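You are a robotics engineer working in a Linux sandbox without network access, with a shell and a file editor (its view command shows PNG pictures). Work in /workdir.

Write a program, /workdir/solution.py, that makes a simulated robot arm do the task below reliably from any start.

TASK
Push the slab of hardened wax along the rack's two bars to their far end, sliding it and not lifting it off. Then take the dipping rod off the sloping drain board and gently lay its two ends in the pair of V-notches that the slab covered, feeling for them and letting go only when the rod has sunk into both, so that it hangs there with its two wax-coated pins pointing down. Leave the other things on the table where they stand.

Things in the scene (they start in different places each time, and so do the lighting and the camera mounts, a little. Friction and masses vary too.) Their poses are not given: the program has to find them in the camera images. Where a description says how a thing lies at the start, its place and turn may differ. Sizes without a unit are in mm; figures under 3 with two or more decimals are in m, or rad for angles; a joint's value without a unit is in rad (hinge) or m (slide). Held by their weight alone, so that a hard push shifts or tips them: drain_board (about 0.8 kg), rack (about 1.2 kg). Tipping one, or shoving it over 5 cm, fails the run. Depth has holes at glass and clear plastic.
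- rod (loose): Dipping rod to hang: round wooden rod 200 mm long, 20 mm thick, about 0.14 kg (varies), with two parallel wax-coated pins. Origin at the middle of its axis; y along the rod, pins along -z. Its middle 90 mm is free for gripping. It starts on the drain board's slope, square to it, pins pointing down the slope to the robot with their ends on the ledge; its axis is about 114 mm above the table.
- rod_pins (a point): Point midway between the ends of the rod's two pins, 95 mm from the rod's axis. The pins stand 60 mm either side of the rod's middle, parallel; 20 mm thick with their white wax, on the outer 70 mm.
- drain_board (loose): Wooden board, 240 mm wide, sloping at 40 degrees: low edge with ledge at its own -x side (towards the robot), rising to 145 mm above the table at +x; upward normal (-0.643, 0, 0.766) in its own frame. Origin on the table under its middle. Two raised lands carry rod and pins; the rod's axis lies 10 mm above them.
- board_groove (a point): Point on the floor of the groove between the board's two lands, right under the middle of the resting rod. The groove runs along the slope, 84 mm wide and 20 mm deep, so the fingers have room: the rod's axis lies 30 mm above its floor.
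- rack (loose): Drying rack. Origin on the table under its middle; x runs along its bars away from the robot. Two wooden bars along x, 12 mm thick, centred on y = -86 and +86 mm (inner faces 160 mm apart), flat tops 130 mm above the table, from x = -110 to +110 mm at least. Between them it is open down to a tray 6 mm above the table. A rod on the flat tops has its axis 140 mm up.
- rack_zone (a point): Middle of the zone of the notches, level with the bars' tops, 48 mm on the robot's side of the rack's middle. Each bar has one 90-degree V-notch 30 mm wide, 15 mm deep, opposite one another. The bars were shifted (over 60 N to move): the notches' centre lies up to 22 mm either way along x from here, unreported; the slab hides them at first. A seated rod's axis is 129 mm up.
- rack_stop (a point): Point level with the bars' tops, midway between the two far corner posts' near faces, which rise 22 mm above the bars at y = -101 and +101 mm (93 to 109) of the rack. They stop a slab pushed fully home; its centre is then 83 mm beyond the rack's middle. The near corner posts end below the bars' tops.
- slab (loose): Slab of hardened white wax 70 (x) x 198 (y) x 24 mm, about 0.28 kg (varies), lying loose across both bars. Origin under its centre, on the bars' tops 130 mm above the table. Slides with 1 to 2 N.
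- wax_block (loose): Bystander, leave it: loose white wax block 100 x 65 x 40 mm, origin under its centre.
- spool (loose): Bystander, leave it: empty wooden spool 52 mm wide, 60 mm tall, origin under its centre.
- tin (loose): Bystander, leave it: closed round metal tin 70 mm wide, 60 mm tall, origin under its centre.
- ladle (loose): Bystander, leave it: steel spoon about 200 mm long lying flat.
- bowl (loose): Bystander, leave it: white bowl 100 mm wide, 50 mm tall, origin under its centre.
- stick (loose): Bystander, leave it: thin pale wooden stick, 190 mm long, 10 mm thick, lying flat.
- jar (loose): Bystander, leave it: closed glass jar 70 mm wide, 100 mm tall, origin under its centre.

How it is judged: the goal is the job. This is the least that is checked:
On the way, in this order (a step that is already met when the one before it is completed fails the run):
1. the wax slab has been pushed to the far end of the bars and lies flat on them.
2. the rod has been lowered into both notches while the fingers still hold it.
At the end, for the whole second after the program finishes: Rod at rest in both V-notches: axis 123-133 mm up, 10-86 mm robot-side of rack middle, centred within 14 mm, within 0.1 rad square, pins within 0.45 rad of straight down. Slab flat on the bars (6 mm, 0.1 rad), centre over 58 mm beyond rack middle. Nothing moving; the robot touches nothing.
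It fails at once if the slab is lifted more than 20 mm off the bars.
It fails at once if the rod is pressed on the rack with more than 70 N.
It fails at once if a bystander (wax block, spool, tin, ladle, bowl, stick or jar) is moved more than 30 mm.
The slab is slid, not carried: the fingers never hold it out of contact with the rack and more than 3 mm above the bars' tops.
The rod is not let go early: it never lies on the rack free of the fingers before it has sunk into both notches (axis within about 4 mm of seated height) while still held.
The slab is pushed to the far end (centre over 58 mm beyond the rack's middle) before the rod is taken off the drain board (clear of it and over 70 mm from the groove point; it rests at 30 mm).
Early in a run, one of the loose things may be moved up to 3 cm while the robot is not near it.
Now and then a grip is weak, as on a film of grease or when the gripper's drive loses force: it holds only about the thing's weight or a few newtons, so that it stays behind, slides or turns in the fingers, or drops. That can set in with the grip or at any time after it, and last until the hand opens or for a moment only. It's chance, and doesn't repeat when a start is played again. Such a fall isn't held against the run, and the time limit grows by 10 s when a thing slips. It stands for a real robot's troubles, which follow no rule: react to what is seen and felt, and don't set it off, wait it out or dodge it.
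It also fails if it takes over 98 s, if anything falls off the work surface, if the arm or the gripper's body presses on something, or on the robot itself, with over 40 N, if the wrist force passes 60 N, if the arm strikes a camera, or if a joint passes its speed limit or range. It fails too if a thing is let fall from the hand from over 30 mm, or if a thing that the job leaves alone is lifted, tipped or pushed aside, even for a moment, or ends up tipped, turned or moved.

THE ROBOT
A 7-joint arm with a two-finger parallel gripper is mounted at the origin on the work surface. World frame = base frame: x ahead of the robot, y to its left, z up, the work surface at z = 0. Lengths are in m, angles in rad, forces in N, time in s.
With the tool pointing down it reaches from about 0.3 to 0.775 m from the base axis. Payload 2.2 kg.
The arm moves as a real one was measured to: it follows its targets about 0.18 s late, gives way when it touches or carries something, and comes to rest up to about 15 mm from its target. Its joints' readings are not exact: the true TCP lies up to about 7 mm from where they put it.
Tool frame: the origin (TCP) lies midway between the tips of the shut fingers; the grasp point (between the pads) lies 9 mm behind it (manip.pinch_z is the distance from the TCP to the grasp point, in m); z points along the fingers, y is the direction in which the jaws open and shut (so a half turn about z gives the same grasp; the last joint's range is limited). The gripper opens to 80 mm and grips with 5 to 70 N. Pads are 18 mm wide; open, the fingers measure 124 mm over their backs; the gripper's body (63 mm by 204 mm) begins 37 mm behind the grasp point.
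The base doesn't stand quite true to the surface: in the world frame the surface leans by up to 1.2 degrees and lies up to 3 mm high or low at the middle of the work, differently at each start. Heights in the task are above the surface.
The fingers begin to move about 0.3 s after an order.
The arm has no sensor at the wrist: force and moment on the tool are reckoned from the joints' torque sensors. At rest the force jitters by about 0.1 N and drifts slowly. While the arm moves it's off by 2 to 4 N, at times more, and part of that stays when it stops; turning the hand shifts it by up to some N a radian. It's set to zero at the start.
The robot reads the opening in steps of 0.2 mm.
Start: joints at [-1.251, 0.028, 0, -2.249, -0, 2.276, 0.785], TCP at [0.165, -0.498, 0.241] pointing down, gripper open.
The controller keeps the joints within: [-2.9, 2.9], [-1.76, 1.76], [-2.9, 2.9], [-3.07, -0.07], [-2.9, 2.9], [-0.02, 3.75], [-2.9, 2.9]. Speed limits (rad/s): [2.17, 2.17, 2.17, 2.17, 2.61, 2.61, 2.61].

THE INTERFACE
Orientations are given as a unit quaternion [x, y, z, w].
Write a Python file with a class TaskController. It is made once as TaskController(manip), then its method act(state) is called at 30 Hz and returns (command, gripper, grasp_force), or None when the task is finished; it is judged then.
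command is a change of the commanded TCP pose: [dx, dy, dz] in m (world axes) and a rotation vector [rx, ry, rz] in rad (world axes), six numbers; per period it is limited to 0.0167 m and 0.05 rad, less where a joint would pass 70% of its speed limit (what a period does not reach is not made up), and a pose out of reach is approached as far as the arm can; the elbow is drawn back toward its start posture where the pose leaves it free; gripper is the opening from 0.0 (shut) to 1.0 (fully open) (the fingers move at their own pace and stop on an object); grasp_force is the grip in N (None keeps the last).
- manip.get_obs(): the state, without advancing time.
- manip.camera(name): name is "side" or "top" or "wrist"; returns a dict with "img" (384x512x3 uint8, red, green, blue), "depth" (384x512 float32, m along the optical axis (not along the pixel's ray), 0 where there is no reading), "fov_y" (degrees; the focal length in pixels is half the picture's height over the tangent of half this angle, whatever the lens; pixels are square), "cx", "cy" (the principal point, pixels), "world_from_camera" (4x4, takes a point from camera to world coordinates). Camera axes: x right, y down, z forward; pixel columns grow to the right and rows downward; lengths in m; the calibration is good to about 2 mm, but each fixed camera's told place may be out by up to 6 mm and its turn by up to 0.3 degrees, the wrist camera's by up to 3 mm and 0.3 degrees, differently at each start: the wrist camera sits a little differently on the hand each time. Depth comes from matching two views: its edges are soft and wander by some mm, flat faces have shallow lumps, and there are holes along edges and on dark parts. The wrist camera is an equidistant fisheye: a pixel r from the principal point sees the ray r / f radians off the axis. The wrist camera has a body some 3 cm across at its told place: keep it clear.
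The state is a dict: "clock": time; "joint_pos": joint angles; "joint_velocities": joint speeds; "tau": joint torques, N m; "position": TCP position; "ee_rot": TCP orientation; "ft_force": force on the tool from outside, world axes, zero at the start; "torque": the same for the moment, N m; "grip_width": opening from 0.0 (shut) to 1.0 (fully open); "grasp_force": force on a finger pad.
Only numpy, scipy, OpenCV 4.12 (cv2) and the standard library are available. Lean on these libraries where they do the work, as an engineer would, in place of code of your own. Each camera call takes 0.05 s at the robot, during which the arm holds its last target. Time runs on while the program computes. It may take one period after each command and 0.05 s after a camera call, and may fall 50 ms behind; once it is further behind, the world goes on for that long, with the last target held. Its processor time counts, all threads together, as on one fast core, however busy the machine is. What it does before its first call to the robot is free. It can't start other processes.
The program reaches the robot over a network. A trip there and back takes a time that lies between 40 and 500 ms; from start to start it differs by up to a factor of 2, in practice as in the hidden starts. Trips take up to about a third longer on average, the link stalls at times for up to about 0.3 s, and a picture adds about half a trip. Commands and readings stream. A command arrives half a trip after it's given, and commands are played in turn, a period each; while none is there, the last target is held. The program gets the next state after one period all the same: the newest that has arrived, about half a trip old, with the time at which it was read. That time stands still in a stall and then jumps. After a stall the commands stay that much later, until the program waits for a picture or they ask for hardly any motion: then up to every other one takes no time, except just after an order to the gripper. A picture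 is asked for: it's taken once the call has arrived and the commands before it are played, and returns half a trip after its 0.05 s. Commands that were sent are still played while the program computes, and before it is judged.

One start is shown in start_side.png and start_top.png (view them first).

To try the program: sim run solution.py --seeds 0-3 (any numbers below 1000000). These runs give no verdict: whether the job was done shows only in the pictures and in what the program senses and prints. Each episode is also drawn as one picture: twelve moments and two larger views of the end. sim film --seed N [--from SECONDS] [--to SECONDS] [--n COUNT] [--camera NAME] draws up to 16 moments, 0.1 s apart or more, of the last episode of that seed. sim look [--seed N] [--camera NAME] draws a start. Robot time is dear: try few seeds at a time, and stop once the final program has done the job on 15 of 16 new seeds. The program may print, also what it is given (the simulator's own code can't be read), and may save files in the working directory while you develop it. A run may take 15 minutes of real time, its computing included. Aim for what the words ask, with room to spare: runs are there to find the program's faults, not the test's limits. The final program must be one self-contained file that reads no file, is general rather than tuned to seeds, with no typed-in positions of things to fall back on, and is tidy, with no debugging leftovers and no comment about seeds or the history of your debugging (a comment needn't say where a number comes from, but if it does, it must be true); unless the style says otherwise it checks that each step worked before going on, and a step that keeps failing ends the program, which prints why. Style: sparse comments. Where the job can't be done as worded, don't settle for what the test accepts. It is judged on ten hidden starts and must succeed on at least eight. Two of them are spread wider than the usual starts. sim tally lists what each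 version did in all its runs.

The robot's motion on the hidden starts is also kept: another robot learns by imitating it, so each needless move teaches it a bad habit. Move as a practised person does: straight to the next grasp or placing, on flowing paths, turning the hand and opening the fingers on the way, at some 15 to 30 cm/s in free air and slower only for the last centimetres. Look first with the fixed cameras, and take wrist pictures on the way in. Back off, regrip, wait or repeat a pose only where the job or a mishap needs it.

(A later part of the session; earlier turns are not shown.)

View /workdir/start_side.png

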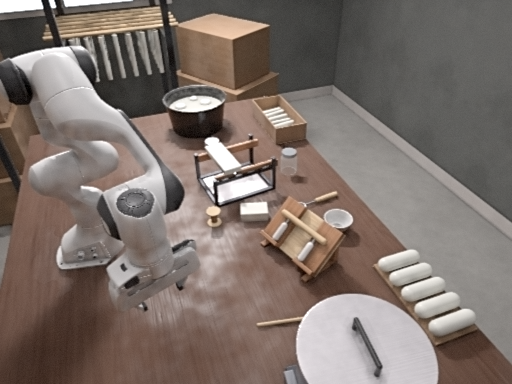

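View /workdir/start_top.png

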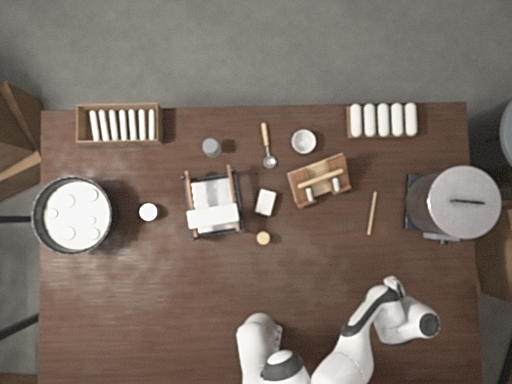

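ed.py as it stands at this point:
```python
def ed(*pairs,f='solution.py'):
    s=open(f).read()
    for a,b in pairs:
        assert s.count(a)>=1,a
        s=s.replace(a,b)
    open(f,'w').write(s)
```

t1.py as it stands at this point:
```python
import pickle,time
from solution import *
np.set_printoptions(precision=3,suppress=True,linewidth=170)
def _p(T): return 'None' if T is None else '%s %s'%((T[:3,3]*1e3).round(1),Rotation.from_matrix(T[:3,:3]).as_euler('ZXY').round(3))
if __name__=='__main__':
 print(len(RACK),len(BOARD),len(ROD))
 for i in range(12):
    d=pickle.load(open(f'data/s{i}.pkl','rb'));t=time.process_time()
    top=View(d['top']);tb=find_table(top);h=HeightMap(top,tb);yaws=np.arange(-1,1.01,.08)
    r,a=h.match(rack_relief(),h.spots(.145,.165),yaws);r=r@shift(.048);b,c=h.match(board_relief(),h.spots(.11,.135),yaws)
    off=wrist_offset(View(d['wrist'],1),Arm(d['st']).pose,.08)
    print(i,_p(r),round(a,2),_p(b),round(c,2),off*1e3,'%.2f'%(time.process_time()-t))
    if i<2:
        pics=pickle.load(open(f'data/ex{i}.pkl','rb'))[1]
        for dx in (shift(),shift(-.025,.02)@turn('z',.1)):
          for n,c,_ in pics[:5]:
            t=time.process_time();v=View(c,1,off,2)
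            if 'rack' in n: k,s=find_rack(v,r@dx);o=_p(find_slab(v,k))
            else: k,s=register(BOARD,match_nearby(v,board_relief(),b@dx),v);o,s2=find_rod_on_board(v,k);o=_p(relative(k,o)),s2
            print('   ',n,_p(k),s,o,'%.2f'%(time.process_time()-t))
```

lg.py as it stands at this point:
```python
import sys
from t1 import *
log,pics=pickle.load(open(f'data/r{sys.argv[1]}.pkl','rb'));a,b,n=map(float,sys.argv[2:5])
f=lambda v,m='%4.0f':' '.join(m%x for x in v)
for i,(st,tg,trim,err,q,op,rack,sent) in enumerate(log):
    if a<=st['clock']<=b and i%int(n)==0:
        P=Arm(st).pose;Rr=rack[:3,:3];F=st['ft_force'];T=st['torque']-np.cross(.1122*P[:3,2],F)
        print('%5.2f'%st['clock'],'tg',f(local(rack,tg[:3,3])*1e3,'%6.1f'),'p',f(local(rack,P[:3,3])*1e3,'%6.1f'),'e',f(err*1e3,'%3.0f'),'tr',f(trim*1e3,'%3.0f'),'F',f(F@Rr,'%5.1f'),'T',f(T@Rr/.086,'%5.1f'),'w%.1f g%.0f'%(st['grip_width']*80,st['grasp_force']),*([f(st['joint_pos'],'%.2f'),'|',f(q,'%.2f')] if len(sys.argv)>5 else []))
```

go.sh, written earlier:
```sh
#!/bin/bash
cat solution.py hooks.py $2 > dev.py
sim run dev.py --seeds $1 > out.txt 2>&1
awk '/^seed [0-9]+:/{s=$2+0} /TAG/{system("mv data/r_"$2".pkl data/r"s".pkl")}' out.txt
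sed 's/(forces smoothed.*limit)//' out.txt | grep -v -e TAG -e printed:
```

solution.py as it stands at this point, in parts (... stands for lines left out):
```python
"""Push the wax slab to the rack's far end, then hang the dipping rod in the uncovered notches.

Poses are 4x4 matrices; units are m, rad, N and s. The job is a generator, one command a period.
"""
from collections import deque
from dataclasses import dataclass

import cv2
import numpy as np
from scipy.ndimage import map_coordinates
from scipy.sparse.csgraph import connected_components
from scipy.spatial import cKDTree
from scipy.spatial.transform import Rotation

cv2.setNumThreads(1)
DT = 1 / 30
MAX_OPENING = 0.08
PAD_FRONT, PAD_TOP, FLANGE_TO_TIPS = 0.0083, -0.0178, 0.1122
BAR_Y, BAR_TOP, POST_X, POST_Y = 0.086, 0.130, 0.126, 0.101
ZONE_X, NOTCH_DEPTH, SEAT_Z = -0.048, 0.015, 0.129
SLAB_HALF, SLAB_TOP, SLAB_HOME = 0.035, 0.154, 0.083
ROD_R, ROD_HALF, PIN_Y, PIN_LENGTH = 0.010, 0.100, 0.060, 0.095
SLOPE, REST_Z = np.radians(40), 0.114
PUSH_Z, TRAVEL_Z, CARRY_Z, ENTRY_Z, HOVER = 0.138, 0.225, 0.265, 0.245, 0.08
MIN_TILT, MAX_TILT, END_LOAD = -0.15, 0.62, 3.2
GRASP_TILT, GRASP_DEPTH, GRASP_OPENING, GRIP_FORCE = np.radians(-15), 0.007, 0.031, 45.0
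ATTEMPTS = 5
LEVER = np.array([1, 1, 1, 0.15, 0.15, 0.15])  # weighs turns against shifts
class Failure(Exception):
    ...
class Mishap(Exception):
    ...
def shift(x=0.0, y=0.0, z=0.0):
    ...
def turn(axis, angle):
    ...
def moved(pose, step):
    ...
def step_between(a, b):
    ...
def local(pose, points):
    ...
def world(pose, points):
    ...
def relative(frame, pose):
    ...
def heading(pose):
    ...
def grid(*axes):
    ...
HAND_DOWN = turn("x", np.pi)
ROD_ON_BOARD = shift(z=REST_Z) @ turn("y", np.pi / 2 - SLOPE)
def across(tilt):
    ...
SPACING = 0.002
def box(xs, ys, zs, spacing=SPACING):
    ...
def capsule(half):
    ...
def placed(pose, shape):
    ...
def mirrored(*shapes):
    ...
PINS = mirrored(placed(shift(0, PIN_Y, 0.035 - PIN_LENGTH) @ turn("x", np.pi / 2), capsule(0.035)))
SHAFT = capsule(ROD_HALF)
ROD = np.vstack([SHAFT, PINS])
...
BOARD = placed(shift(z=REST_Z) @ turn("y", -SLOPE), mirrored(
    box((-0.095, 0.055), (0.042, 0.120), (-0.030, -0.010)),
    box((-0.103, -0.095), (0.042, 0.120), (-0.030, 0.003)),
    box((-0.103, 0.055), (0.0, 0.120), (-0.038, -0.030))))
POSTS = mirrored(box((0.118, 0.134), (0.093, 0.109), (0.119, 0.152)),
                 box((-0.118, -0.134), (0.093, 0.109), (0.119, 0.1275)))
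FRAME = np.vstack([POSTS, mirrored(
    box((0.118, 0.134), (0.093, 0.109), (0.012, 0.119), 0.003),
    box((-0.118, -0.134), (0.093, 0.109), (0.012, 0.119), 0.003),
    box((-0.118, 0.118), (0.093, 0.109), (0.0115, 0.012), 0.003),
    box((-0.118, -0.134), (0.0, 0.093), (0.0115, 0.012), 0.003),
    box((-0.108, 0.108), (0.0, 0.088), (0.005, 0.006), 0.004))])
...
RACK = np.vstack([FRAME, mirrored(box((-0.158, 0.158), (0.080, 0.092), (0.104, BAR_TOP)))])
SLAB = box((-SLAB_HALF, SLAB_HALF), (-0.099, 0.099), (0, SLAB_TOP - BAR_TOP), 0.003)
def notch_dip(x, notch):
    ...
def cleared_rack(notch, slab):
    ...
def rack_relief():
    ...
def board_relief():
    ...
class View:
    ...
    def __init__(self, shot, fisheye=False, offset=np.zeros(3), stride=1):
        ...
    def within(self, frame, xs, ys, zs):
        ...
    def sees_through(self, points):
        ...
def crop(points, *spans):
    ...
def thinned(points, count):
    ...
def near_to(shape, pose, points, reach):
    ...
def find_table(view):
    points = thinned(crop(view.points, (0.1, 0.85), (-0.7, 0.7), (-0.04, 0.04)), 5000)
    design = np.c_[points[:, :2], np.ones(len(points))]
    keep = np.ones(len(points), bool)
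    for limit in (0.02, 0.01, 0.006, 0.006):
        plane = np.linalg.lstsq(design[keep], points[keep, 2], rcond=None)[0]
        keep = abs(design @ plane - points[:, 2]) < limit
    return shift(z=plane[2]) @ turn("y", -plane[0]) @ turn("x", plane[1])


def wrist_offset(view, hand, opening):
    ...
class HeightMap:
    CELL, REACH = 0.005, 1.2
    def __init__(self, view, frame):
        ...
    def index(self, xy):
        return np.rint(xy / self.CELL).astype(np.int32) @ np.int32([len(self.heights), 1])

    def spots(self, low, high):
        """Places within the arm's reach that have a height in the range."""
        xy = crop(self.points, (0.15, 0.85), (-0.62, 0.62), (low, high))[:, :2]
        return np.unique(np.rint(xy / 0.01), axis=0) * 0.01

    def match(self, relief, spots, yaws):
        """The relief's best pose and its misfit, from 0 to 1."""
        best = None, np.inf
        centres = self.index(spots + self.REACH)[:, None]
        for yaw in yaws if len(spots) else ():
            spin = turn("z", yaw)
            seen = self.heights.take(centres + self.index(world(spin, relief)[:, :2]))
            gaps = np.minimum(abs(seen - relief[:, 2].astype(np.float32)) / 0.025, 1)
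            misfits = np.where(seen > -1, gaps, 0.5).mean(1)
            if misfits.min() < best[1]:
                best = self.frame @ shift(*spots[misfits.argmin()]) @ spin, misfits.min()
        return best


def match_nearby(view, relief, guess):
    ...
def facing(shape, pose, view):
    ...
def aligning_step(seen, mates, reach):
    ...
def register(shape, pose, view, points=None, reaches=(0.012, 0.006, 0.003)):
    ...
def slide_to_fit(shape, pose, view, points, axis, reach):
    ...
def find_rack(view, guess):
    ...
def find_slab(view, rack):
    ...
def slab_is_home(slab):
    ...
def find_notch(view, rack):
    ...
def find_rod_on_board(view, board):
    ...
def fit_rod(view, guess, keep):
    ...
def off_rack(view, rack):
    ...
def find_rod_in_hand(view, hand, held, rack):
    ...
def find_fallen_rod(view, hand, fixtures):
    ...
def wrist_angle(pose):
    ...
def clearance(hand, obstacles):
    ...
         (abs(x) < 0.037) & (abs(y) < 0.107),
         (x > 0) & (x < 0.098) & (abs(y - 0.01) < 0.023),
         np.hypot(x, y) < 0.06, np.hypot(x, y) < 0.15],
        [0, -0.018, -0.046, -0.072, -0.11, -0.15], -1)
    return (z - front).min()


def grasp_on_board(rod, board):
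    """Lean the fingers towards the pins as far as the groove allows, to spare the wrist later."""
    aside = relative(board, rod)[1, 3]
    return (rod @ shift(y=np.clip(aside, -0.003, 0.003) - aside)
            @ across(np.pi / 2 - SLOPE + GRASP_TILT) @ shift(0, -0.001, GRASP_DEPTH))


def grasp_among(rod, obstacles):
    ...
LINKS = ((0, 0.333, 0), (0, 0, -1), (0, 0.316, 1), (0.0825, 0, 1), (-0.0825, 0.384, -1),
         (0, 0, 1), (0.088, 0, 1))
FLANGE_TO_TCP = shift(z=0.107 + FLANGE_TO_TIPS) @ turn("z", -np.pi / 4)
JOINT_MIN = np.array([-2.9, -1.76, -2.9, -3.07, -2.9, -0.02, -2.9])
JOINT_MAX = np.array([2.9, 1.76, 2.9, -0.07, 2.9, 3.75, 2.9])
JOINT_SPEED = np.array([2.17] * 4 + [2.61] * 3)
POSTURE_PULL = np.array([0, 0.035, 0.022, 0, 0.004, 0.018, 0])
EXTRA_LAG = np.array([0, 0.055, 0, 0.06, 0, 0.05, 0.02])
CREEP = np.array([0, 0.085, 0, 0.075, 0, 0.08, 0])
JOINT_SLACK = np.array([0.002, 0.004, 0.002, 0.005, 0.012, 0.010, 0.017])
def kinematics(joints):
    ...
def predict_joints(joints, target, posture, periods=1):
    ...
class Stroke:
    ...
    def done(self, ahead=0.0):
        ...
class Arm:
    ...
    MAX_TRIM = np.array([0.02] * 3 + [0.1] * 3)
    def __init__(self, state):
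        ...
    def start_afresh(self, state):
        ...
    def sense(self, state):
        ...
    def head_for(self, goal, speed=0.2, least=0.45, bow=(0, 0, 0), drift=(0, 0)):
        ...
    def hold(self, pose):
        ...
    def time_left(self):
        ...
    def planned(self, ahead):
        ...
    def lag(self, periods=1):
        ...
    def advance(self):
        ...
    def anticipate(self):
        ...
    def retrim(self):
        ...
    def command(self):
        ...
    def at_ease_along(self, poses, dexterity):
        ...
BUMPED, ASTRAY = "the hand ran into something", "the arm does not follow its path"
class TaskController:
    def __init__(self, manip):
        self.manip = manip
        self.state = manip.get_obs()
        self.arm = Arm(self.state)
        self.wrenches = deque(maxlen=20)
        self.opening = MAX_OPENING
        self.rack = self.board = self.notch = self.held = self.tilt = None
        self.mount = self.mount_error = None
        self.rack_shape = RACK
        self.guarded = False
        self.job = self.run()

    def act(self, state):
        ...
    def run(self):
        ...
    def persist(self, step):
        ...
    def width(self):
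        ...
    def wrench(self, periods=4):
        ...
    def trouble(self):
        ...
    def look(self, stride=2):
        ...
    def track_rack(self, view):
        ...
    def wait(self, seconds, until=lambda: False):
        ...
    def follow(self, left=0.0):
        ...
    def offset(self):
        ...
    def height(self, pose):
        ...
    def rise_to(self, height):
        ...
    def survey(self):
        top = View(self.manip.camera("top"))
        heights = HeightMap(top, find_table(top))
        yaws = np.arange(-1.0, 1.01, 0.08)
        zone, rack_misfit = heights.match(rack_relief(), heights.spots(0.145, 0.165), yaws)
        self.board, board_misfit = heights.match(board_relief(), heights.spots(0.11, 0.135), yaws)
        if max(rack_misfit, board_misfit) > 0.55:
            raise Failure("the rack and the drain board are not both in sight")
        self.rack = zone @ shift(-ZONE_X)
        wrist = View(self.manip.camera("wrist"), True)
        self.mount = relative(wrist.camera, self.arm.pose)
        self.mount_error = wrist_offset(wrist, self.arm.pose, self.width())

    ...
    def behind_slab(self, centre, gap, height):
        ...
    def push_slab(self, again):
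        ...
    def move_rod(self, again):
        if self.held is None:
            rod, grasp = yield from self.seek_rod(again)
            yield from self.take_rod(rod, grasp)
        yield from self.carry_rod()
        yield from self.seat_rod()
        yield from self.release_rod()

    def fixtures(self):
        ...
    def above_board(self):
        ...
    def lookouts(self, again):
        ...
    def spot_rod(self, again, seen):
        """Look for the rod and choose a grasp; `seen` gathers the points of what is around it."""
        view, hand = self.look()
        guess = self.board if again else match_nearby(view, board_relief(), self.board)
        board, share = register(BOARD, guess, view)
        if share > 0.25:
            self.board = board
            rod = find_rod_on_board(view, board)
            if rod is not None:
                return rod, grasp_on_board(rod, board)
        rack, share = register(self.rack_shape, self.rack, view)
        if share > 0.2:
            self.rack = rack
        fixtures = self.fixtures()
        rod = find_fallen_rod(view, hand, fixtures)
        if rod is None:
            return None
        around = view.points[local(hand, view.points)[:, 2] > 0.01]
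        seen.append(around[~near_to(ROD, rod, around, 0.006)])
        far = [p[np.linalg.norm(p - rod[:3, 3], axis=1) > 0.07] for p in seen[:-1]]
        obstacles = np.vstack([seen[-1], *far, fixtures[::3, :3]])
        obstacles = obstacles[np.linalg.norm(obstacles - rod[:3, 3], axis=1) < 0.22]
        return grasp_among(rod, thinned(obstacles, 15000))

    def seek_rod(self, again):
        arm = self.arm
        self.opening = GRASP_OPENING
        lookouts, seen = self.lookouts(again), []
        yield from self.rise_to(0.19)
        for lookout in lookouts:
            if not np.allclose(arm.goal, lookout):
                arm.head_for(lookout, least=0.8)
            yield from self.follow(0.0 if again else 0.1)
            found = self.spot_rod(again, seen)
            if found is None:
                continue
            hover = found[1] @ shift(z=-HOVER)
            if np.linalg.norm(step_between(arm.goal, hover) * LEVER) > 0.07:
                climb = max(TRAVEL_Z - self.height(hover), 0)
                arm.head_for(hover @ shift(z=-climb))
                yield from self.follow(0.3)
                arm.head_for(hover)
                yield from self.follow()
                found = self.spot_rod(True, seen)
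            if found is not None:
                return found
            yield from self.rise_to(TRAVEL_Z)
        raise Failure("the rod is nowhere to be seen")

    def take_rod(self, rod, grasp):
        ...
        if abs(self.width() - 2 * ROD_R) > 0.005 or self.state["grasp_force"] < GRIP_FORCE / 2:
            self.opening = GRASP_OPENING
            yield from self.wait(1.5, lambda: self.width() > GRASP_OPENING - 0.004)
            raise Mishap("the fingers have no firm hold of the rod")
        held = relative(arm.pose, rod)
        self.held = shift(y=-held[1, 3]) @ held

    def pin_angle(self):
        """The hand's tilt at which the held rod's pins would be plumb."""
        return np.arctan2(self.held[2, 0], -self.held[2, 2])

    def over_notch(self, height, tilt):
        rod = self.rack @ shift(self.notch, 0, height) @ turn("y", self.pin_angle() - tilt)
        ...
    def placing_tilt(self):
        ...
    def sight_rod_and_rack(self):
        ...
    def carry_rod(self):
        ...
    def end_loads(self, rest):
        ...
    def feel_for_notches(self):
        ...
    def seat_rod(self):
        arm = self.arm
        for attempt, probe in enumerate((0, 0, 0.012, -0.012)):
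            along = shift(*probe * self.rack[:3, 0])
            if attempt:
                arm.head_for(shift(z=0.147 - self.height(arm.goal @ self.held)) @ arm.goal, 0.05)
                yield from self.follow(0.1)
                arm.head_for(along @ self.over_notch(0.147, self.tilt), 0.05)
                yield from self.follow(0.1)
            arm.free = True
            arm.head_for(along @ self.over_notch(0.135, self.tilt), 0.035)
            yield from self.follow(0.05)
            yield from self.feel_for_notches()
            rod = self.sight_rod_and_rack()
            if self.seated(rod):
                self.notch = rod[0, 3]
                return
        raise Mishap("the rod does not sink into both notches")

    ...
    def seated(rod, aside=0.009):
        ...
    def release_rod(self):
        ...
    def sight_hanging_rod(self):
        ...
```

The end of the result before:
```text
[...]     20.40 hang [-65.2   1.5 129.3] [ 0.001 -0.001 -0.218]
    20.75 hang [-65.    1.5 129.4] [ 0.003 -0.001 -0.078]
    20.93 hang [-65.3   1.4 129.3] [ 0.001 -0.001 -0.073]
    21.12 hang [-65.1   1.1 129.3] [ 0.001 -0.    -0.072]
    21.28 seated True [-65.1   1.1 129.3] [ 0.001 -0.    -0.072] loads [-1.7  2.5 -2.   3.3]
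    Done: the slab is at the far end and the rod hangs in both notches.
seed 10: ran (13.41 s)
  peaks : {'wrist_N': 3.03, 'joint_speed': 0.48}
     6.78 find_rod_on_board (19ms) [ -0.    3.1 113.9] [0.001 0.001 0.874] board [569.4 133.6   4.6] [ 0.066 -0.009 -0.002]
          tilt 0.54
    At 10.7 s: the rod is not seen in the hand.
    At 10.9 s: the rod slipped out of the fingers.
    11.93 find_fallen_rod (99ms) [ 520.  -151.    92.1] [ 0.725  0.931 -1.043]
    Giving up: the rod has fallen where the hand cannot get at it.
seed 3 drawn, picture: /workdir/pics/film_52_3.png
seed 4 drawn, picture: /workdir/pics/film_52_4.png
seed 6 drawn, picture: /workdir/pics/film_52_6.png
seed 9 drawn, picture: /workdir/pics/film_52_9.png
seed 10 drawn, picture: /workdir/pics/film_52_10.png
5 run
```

```bash
cd /workdir; for s in 3 4 10 6; do cp data/r$s.pkl old/d$s.pkl; done; python3 - <<'E'
import cv2,numpy as np,pickle
a=[cv2.imread(f'pics/film_52_{s}.png')[675:] for s in(3,4,10)]
cv2.imwrite('a.png',np.vstack(a))
E
```

View /workdir/a.png

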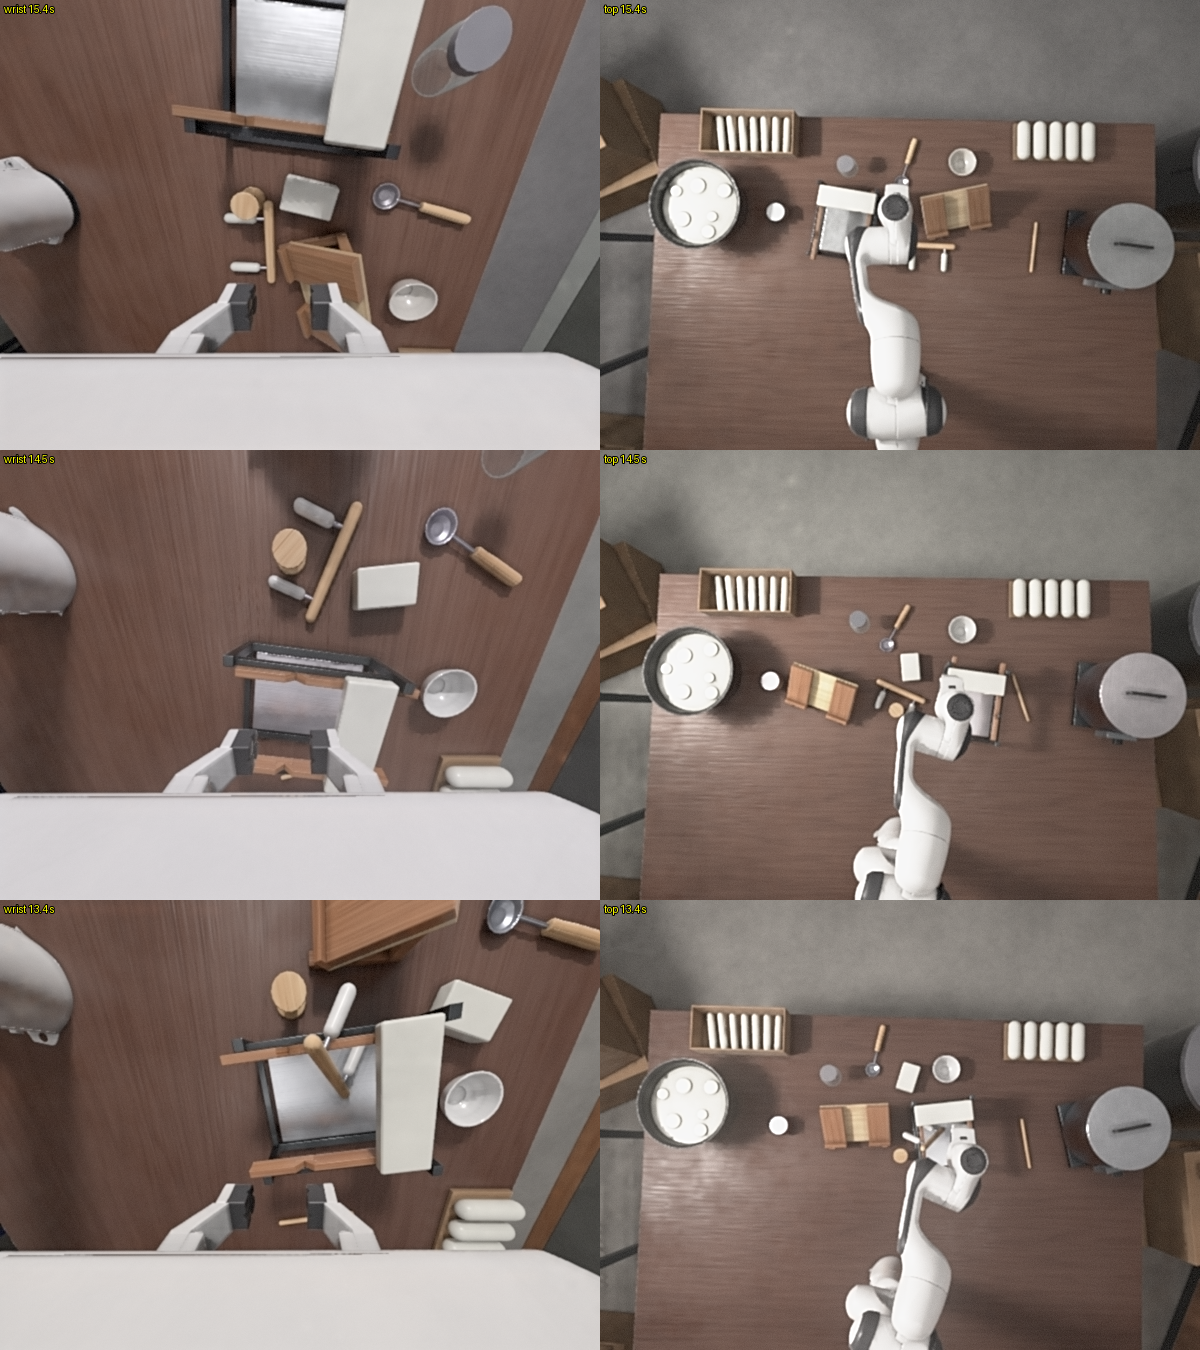

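```bash
cd /workdir; python3 - <<'E'
from ed import ed
s=open('solution.py').read()
def between(a,b): return s[s.index(a):s.index(b)] if b else s[s.index(a):]
ed((between('def grasp_on_board','# The arm\n'),'''class Grasp(NamedTuple):
    rod: np.ndarray
    hand: np.ndarray
    can_hang: bool = True


def grasp_on_board(rod, board):
    """Lean the fingers towards the pins as far as the groove allows, to spare the wrist later."""
    aside = relative(board, rod)[1, 3]
    return Grasp(rod, rod @ shift(y=np.clip(aside, -0.003, 0.003) - aside)
                 @ across(np.pi / 2 - SLOPE + GRASP_TILT) @ shift(0, -0.001, GRASP_DEPTH))


def grip_choices():
    """Hand poses in the rod's frame, each with a cost and whether the rod can be hung from it."""
    for angle, aside in grid(np.arange(-1.7, 2.4, 0.1), [0, -0.025, 0.025]):
        cost = abs(angle - 0.3) + 20 * abs(aside) + 3 * (angle < -0.6)
        yield shift(y=aside) @ across(angle), cost, True
    for angle, side in grid([-np.pi / 2, np.pi / 2], [-1, 1]):
        yield shift(y=side * 0.084) @ across(angle), 8, False
        for out, quarter in grid([0.05, 0.075], [-np.pi / 2, np.pi / 2]):
            yield shift(0, side * PIN_Y, -out) @ across(angle) @ turn("z", quarter), 7 + out, False


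def grasp_among(rod, obstacles):
    """The best free grasp of a fallen rod: from above, near its middle, close to the pins' line."""
    best, best_cost = None, np.inf
    for turned, (grip, cost, can_hang) in product((rod, rod @ turn("z", np.pi)), grip_choices()):
        hand = turned @ grip @ shift(z=GRASP_DEPTH)
        if hand[2, 2] > -0.75 or abs(wrist_angle(hand)) > 2.6:
            continue
        cost += 2 * np.hypot(*hand[:2, 2]) + 0.2 * abs(wrist_angle(hand) + np.pi / 4)
        if cost < best_cost:
            room = clearance(hand, obstacles)
            cost += 200 * max(0.001 - room, 0)
            if room > -0.003 and cost < best_cost:
                best, best_cost = Grasp(turned, hand @ shift(z=min(room, 0)), can_hang), cost
    if best is None:
        raise Failure("the rod has fallen where the hand cannot get at it")
    return best


'''),
('from dataclasses import dataclass\n','from dataclasses import dataclass\nfrom itertools import product\nfrom typing import NamedTuple\n'),
('return rod, grasp_on_board','return grasp_on_board'),('found[1] @','found.hand @'),
('''        if self.held is None:
            rod, grasp = yield from self.seek_rod(again)
            yield from self.take_rod(rod, grasp)
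''','''        if self.held is None:
            self.grasp = yield from self.seek_rod(again)
            yield from self.take_rod(self.grasp.rod, self.grasp.hand)
        if not self.grasp.can_hang:
            yield from self.lay_rod_clear()
            raise Mishap("the fallen rod was hemmed in and had to be laid clear")
'''),
('self.mount = self.mount_error = None','self.mount = self.mount_error = self.overview = self.grasp = None'),
('        heights = HeightMap(top,','        self.overview = heights = HeightMap(top,'),
('''    def match(self''','''    def clearing(self, near):
        """A roomy, bare place on the table, not needlessly far from a point."""
        radius, bearing = grid(np.arange(0.4, 0.65, 0.02), np.arange(-1.3, 1.3, 0.04)).T
        places = radius[:, None] * np.c_[np.cos(bearing), np.sin(bearing)]
        room = cKDTree(self.points[self.points[:, 2] > 0.016, :2]).query(places)[0]
        merit = np.minimum(room, 0.2) - 0.02 * np.linalg.norm(places - near[:2], axis=1)
        return places[merit.argmax()]

    def match(self'''),
('''    def pin_angle''','''    def lay_rod_clear(self):
        """Lay the rod flat on bare table, pins towards the robot if the wrist allows."""
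        arm = self.arm
        x, y = self.overview.clearing(arm.pose[:3, 3])
        flat = shift(0.03, 0, ROD_R + 0.002) @ turn("y", np.pi / 2) @ turn(
            "z", np.pi * (self.pin_angle() < 0)) @ np.linalg.inv(self.held)
        spot = shift(x, y) @ turn("z", np.arctan2(y, x))
        wrist = wrist_angle(spot @ flat)
        laid = spot @ turn("z", wrist - np.clip(wrist, -2.4, 2.4)) @ flat
        arm.free = True
        yield from self.rise_to(TRAVEL_Z)
        arm.head_for(shift(z=TRAVEL_Z) @ laid)
        yield from self.follow(0.1)
        laid = find_table(self.look()[0]) @ laid
        arm.head_for(shift(z=0.025) @ laid, 0.16)
        yield from self.follow(0.1)
        arm.head_for(laid, 0.03, drift=(0, -0.004))
        yield from self.follow()
        yield from self.wait(1.0, lambda: self.offset()[2] > -0.004)
        self.held, self.opening = None, 0.045
        yield from self.wait(2.0, lambda: self.width() > 0.035)

    def pin_angle'''),
('enumerate((0, 0, 0.012, -0.012))','enumerate((-0.001, -0.001, 0.012, -0.012))'),
('(0.1, 0.85), (-0.7, 0.7), (-0.04','(0.0, 0.85), (-0.7, 0.7), (-0.04'))
E
./go.sh 3,4 d.py | grep -v -e top: -e find_notch -e find_slab -e find_rack
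```

```text
seed 3: ran (17.77 s, 0.07 s of it while the program computed)
  peaks : {'wrist_N': 2.96, 'joint_speed': 0.47}
     9.31 find_rod_on_board (20ms) [ -0.   -1.2 114. ] [-0.001  0.     0.87 ] board [ 628.4 -198.7    1.2] [ 0.23  -0.026 -0.024]
          tilt 0.61
    At 13.0 s: the rod slipped out of the fingers.
    13.80 find_rod_on_board (8ms) None board [ 631.4 -197.4    5.5] [ 0.222 -0.018 -0.029]
    13.80 find_fallen_rod (107ms) [ 502.7 -104.9   10.2] [-0.016 -0.01   1.533]
    13.80 grasp_among (107ms) [ 427.  -163.7    2.6] [ 3.126  0.01  -3.104]
    16.20 find_fallen_rod (160ms) [498.5 -98.7   8.4] [-0.007 -0.004  1.541]
    Giving up: the rod has fallen where the hand cannot get at it.
seed 4: ran (39.95 s, 0.17 s of it while the program computed)
  peaks : {'wrist_N': 14.54, 'joint_speed': 0.46}
     7.74 find_rod_on_board (32ms) [ -0.1   3.6 113.8] [ 0.    -0.     0.875] board [534.4 280.9   4.1] [-0.338 -0.014 -0.012]
          tilt 0.38
    At 12.1 s: the rod slipped out of the fingers.
    12.91 find_fallen_rod (94ms) [541.3 -15.4  14. ] [-0.448 -0.024  1.566]
    12.91 grasp_among (87ms) [577.6  60.1   5. ] [-2.018  0.005  3.118]
    14.80 find_fallen_rod (111ms) [542.6  -7.4  16.8] [-0.439 -0.011  1.562]
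    14.80 grasp_among (99ms) [578.3  68.6   8.9] [-2.009  0.009  3.13 ]
    At 23.9 s: the fallen rod was hemmed in and had to be laid clear.
    25.64 find_rod_on_board (7ms) None board [535.4 289.2  10.3] [-0.333 -0.    -0.004]
    25.64 find_fallen_rod (175ms) [268.6 389.8  19.6] [-2.17   0.003 -1.564]
    25.64 grasp_among (75ms) [268.8 390.   12.6] [-0.599  0.036  3.138]
    27.43 find_fallen_rod (79ms) [263.4 389.9  18.3] [-2.16   0.002 -1.568]
    27.43 grasp_among (39ms) [263.5 390.   11.3] [-0.589  0.032  3.14 ]
          tilt 0.30
    33.68 find_rod_in_hand (64ms) hand in rod [ 7.7 -1.2  0.6] [-0.     0.006 -1.607] rod in rack [-28.    8.3 243.8] [ 0.013 -0.017  1.311]
    34.64 find_rod_in_hand (59ms) hand in rod [ 7.6 -1.3  0.6] [-0.002  0.007 -1.607] rod in rack [-24.4  -3.6 151.4] [-0.006 -0.006  1.33 ]
    36.23 find_rod_in_hand (83ms) hand in rod [ 7.6 -0.9  0.7] [ 0.013  0.002 -1.607] rod in rack [-23.3  -2.  130.5] [-0.009  0.007  1.292]
    36.23 seated True [-23.3  -2.  130.5] [-0.009  0.007  1.292] loads [-3.1  3.4 -2.   1.8]
    37.83 hang [-24.9  -2.7 128.9] [ 0.002  0.001 -0.218]
    38.20 hang [-24.9  -2.8 128.9] [-0.002  0.001 -0.23 ]
    38.39 hang [-24.9  -2.6 128.9] [ 0.001  0.    -0.231]
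    38.58 seated True [-24.9  -2.6 128.9] [ 0.001  0.    -0.231] loads [-3.1  3.4 -2.   1.8]
    Done: the slab is at the far end and the rod hangs in both notches.
seed 3 drawn, picture: /workdir/pics/film_54_3.png
seed 4 drawn, picture: /workdir/pics/film_54_4.png
2 run
```

```bash
cd /workdir; cat > t4.py <<'E'
from t1 import *
from t1 import _p
import solution as S
log,pics=pickle.load(open('data/r3.pkl','rb'))
class M:
    def get_obs(s): return log[0][0]
    def camera(s,n): return s.c
m=M();T=TaskController(m);seen=[]
def ga(rod,obs):
    for turned,(g,c,h) in product((rod,),grip_choices()):
        hand=turned@g@shift(z=GRASP_DEPTH)
        if h or hand[2,2]>-.75: continue
        r=np.array([clearance(hand,o[None]) for o in obs[::4]]);o=obs[::4][r<-.002]
        print(_p(g),round(wrist_angle(hand),2),round(clearance(hand,obs)*1e3,1),len(o),local(hand,o[:3]).ravel()*1e3)
S.grasp_among=ga
for n,c,st,k in pics[-2:]:
    T.__dict__.update(k);m.c=c;T.spot_rod(True,seen);print()
E
python3 t4.py; python3 lg.py 4 22 24.3 4
```

```text
[  0. -84.   0.] [1.571 1.571 0.   ] -1.13 -40.2 59 [ 34.683  46.649 -49.057  35.182  60.922 -49.69   32.52   43.818 -51.004]
[  0. -60. -50.] [-0.     0.     1.571] -2.69 -4.3 1 [ -4.822 -16.689  -2.911]
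[  0. -60. -50.] [ 3.142  0.    -1.571] 0.45 -4.3 1 [ 4.822 16.689 -2.911]
[  0. -60. -75.] [-0.     0.     1.571] -2.71 -1.6 0 []
[  0. -60. -75.] [ 3.142  0.    -1.571] 0.43 -1.6 0 []
[ 0. 84.  0.] [1.571 1.571 0.   ] -0.81 -58.4 60 [ 35.513 -38.009 -57.043  35.071 -25.38  -56.885  33.293 -45.964 -57.113]
[  0.  60. -50.] [-0.     0.     1.571] -2.44 -59.2 56 [-14.79   61.922 -57.097 -27.48   61.589 -57.426 -11.991  59.513 -57.043]
[  0.  60. -50.] [ 3.142  0.    -1.571] 0.7 -59.2 56 [ 14.79  -61.922 -57.097  27.48  -61.589 -57.426  11.991 -59.513 -57.043]
[  0.  60. -75.] [-0.     0.     1.571] -2.44 -13.2 23 [-36.991  59.513 -57.043 -29.036  57.293 -57.113 -31.029  54.441 -56.096]
[  0.  60. -75.] [ 3.142  0.    -1.571] 0.7 -13.2 23 [ 36.991 -59.513 -57.043  29.036 -57.293 -57.113  31.029 -54.441 -56.096]

[  0. -84.   0.] [1.571 1.571 0.   ] -1.13 -41.8 35 [ 29.992  61.532 -48.882  25.873  67.18  -53.126  28.148  75.647 -61.139]
[  0. -60. -50.] [-0.     0.     1.571] -2.69 -6.1 0 []
[  0. -60. -50.] [ 3.142  0.    -1.571] 0.45 -6.1 0 []
[  0. -60. -75.] [-0.     0.     1.571] -2.71 -3.6 1 [ 12.475 -24.859  -3.589]
[  0. -60. -75.] [ 3.142  0.    -1.571] 0.43 -3.6 1 [-12.475  24.859  -3.589]
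[ 0. 84.  0.] [1.571 1.571 0.   ] -0.81 -59.3 50 [  3.519  37.765 -20.099   7.002  30.38   -8.33   -0.659 -15.689  -3.789]
[  0.  60. -50.] [-0.     0.     1.571] -2.43 -59.4 32 [-12.375  28.874  -7.465 -14.023  27.166 -20.228  -9.172  18.478  -3.466]
[  0.  60. -50.] [ 3.142  0.    -1.571] 0.71 -59.4 32 [ 12.375 -28.874  -7.465  14.023 -27.166 -20.228   9.172 -18.478  -3.466]
[  0.  60. -75.] [-0.     0.     1.571] -2.44 -13.4 6 [-22.665  38.097 -52.599 -29.889  37.109 -58.768 -31.624  33.95  -57.115]
[  0.  60. -75.] [ 3.142  0.    -1.571] 0.7 -13.4 6 [ 22.665 -38.097 -52.599  29.889 -37.109 -58.768  31.624 -33.95  -57.115]

22.07 tg -390.5  655.6   24.6 p -391.7  654.4   36.5 e   1   1  -0  -4  -4  -0 tr   3   4   5  -2 -12   8 F   4.8   7.7   3.6 T  -1.9  -4.6   2.9 w18.9 g45
22.21 tg -390.5  655.6   22.1 p -391.4  655.2   33.2 e   1   0  -0  -3  -1  -1 tr   3   4   6  -3 -12   8 F   5.7   8.4   3.8 T  -1.6  -5.7   4.2 w18.9 g45
22.34 tg -390.5  655.6   22.0 p -390.8  656.0   29.8 e   0  -1   0  -2   2  -1 tr   4   4   6  -3 -12   8 F   4.5   9.3   3.3 T  -0.5  -5.1   4.0 w18.9 g45
22.48 tg -390.5  655.6   22.0 p -390.3  656.5   27.9 e  -0  -1  -2  -1   4  -2 tr   4   4   6  -4 -11   7 F   3.7   8.4   3.0 T  -0.6  -5.1   3.7 w18.9 g45
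22.61 tg -390.5  655.6   22.0 p -389.4  656.8   28.1 e  -1  -1  -5  -1   5  -1 tr   3   4   5  -4 -10   7 F   4.2   7.5   2.8 T  -1.1  -4.7   3.0 w18.9 g45
22.74 tg -390.5  655.6   22.0 p -388.7  657.0   28.2 e  -2  -1  -6  -1   6  -1 tr   3   3   3  -4  -9   7 F   4.4   8.0   2.0 T  -0.8  -4.2   3.3 w18.9 g45
22.88 tg -390.5  655.6   22.0 p -388.4  657.0   28.2 e  -2  -1  -6  -1   7  -0 tr   2   3   2  -5  -7   7 F   4.7   7.9   2.1 T  -0.6  -4.5   3.5 w18.9 g45
23.01 tg -390.5  655.6   22.0 p -388.3  656.9   28.2 e  -2  -1  -6  -1   7  -0 tr   2   3   0  -5  -5   7 F   4.8   8.2   2.1 T  -0.5  -4.5   3.5 w18.9 g45
23.14 tg -390.5  655.6   22.0 p -388.4  656.8   28.0 e  -2  -1  -6  -1   7  -1 tr   1   3  -1  -5  -4   6 F   4.2   8.0   2.7 T  -0.4  -4.8   3.8 w18.9 g45
23.27 tg -390.5  655.6   22.0 p -388.6  656.6   27.5 e  -2  -1  -5   0   7  -1 tr   1   2  -2  -5  -2   6 F   4.6   8.0   4.1 T  -0.3  -6.3   4.2 w18.9 g45
23.41 tg -390.5  655.6   22.0 p -388.8  656.4   26.9 e  -2  -1  -5   1   7  -2 tr   0   2  -4  -5  -0   6 F   4.2   7.5   3.9 T  -0.7  -6.1   4.0 w18.9 g45
23.54 tg -390.5  655.6   22.0 p -389.3  656.0   25.7 e  -1  -0  -4   2   6  -2 tr  -0   2  -5  -5   1   5 F   5.6   8.1   2.6 T   0.8  -6.8   4.7 w18.9 g45
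23.68 tg -390.5  655.6   22.0 p -389.5  656.0   24.7 e  -1  -0  -3   1   6  -1 tr  -0   2  -5  -4   3   5 F   4.1   7.0   0.4 T   2.9  -2.0   4.1 w19.6 g0
23.81 tg -390.5  655.6   22.0 p -390.2  655.5   22.4 e  -0   0  -0   1   4   3 tr  -0   2  -6  -4   4   5 F   5.4   6.4   0.7 T   2.7  -2.9   3.7 w30.6 g0
23.94 tg -390.5  655.5   26.3 p -390.7  655.1   20.5 e   0   1   2   1   1   6 tr  -0   2  -5  -4   5   7 F   3.8   8.3   1.5 T   3.6  -2.7   5.0 w42.7 g0
24.07 tg -390.5  655.1   43.2 p -390.8  655.0   20.0 e   0   1   1   1   0   6 tr  -0   2  -5  -3   5   8 F   3.7   7.8   1.7 T   3.6  -2.7   4.9 w44.9 g0
24.21 tg -390.5  654.4   69.2 p -390.6  654.9   21.2 e   0   1   0   3  -1   5 tr  -0   2  -5  -3   5   9 F   4.4   7.2   0.1 T   3.4  -2.7   4.4 w45.1 g0
/workdir/solution.py:947: UserWarning: Gimbal lock detected. Setting third angle to zero since it is not possible to uniquely determine all angles.
  return grasp_among(rod, thinned(obstacles, 15000))
```

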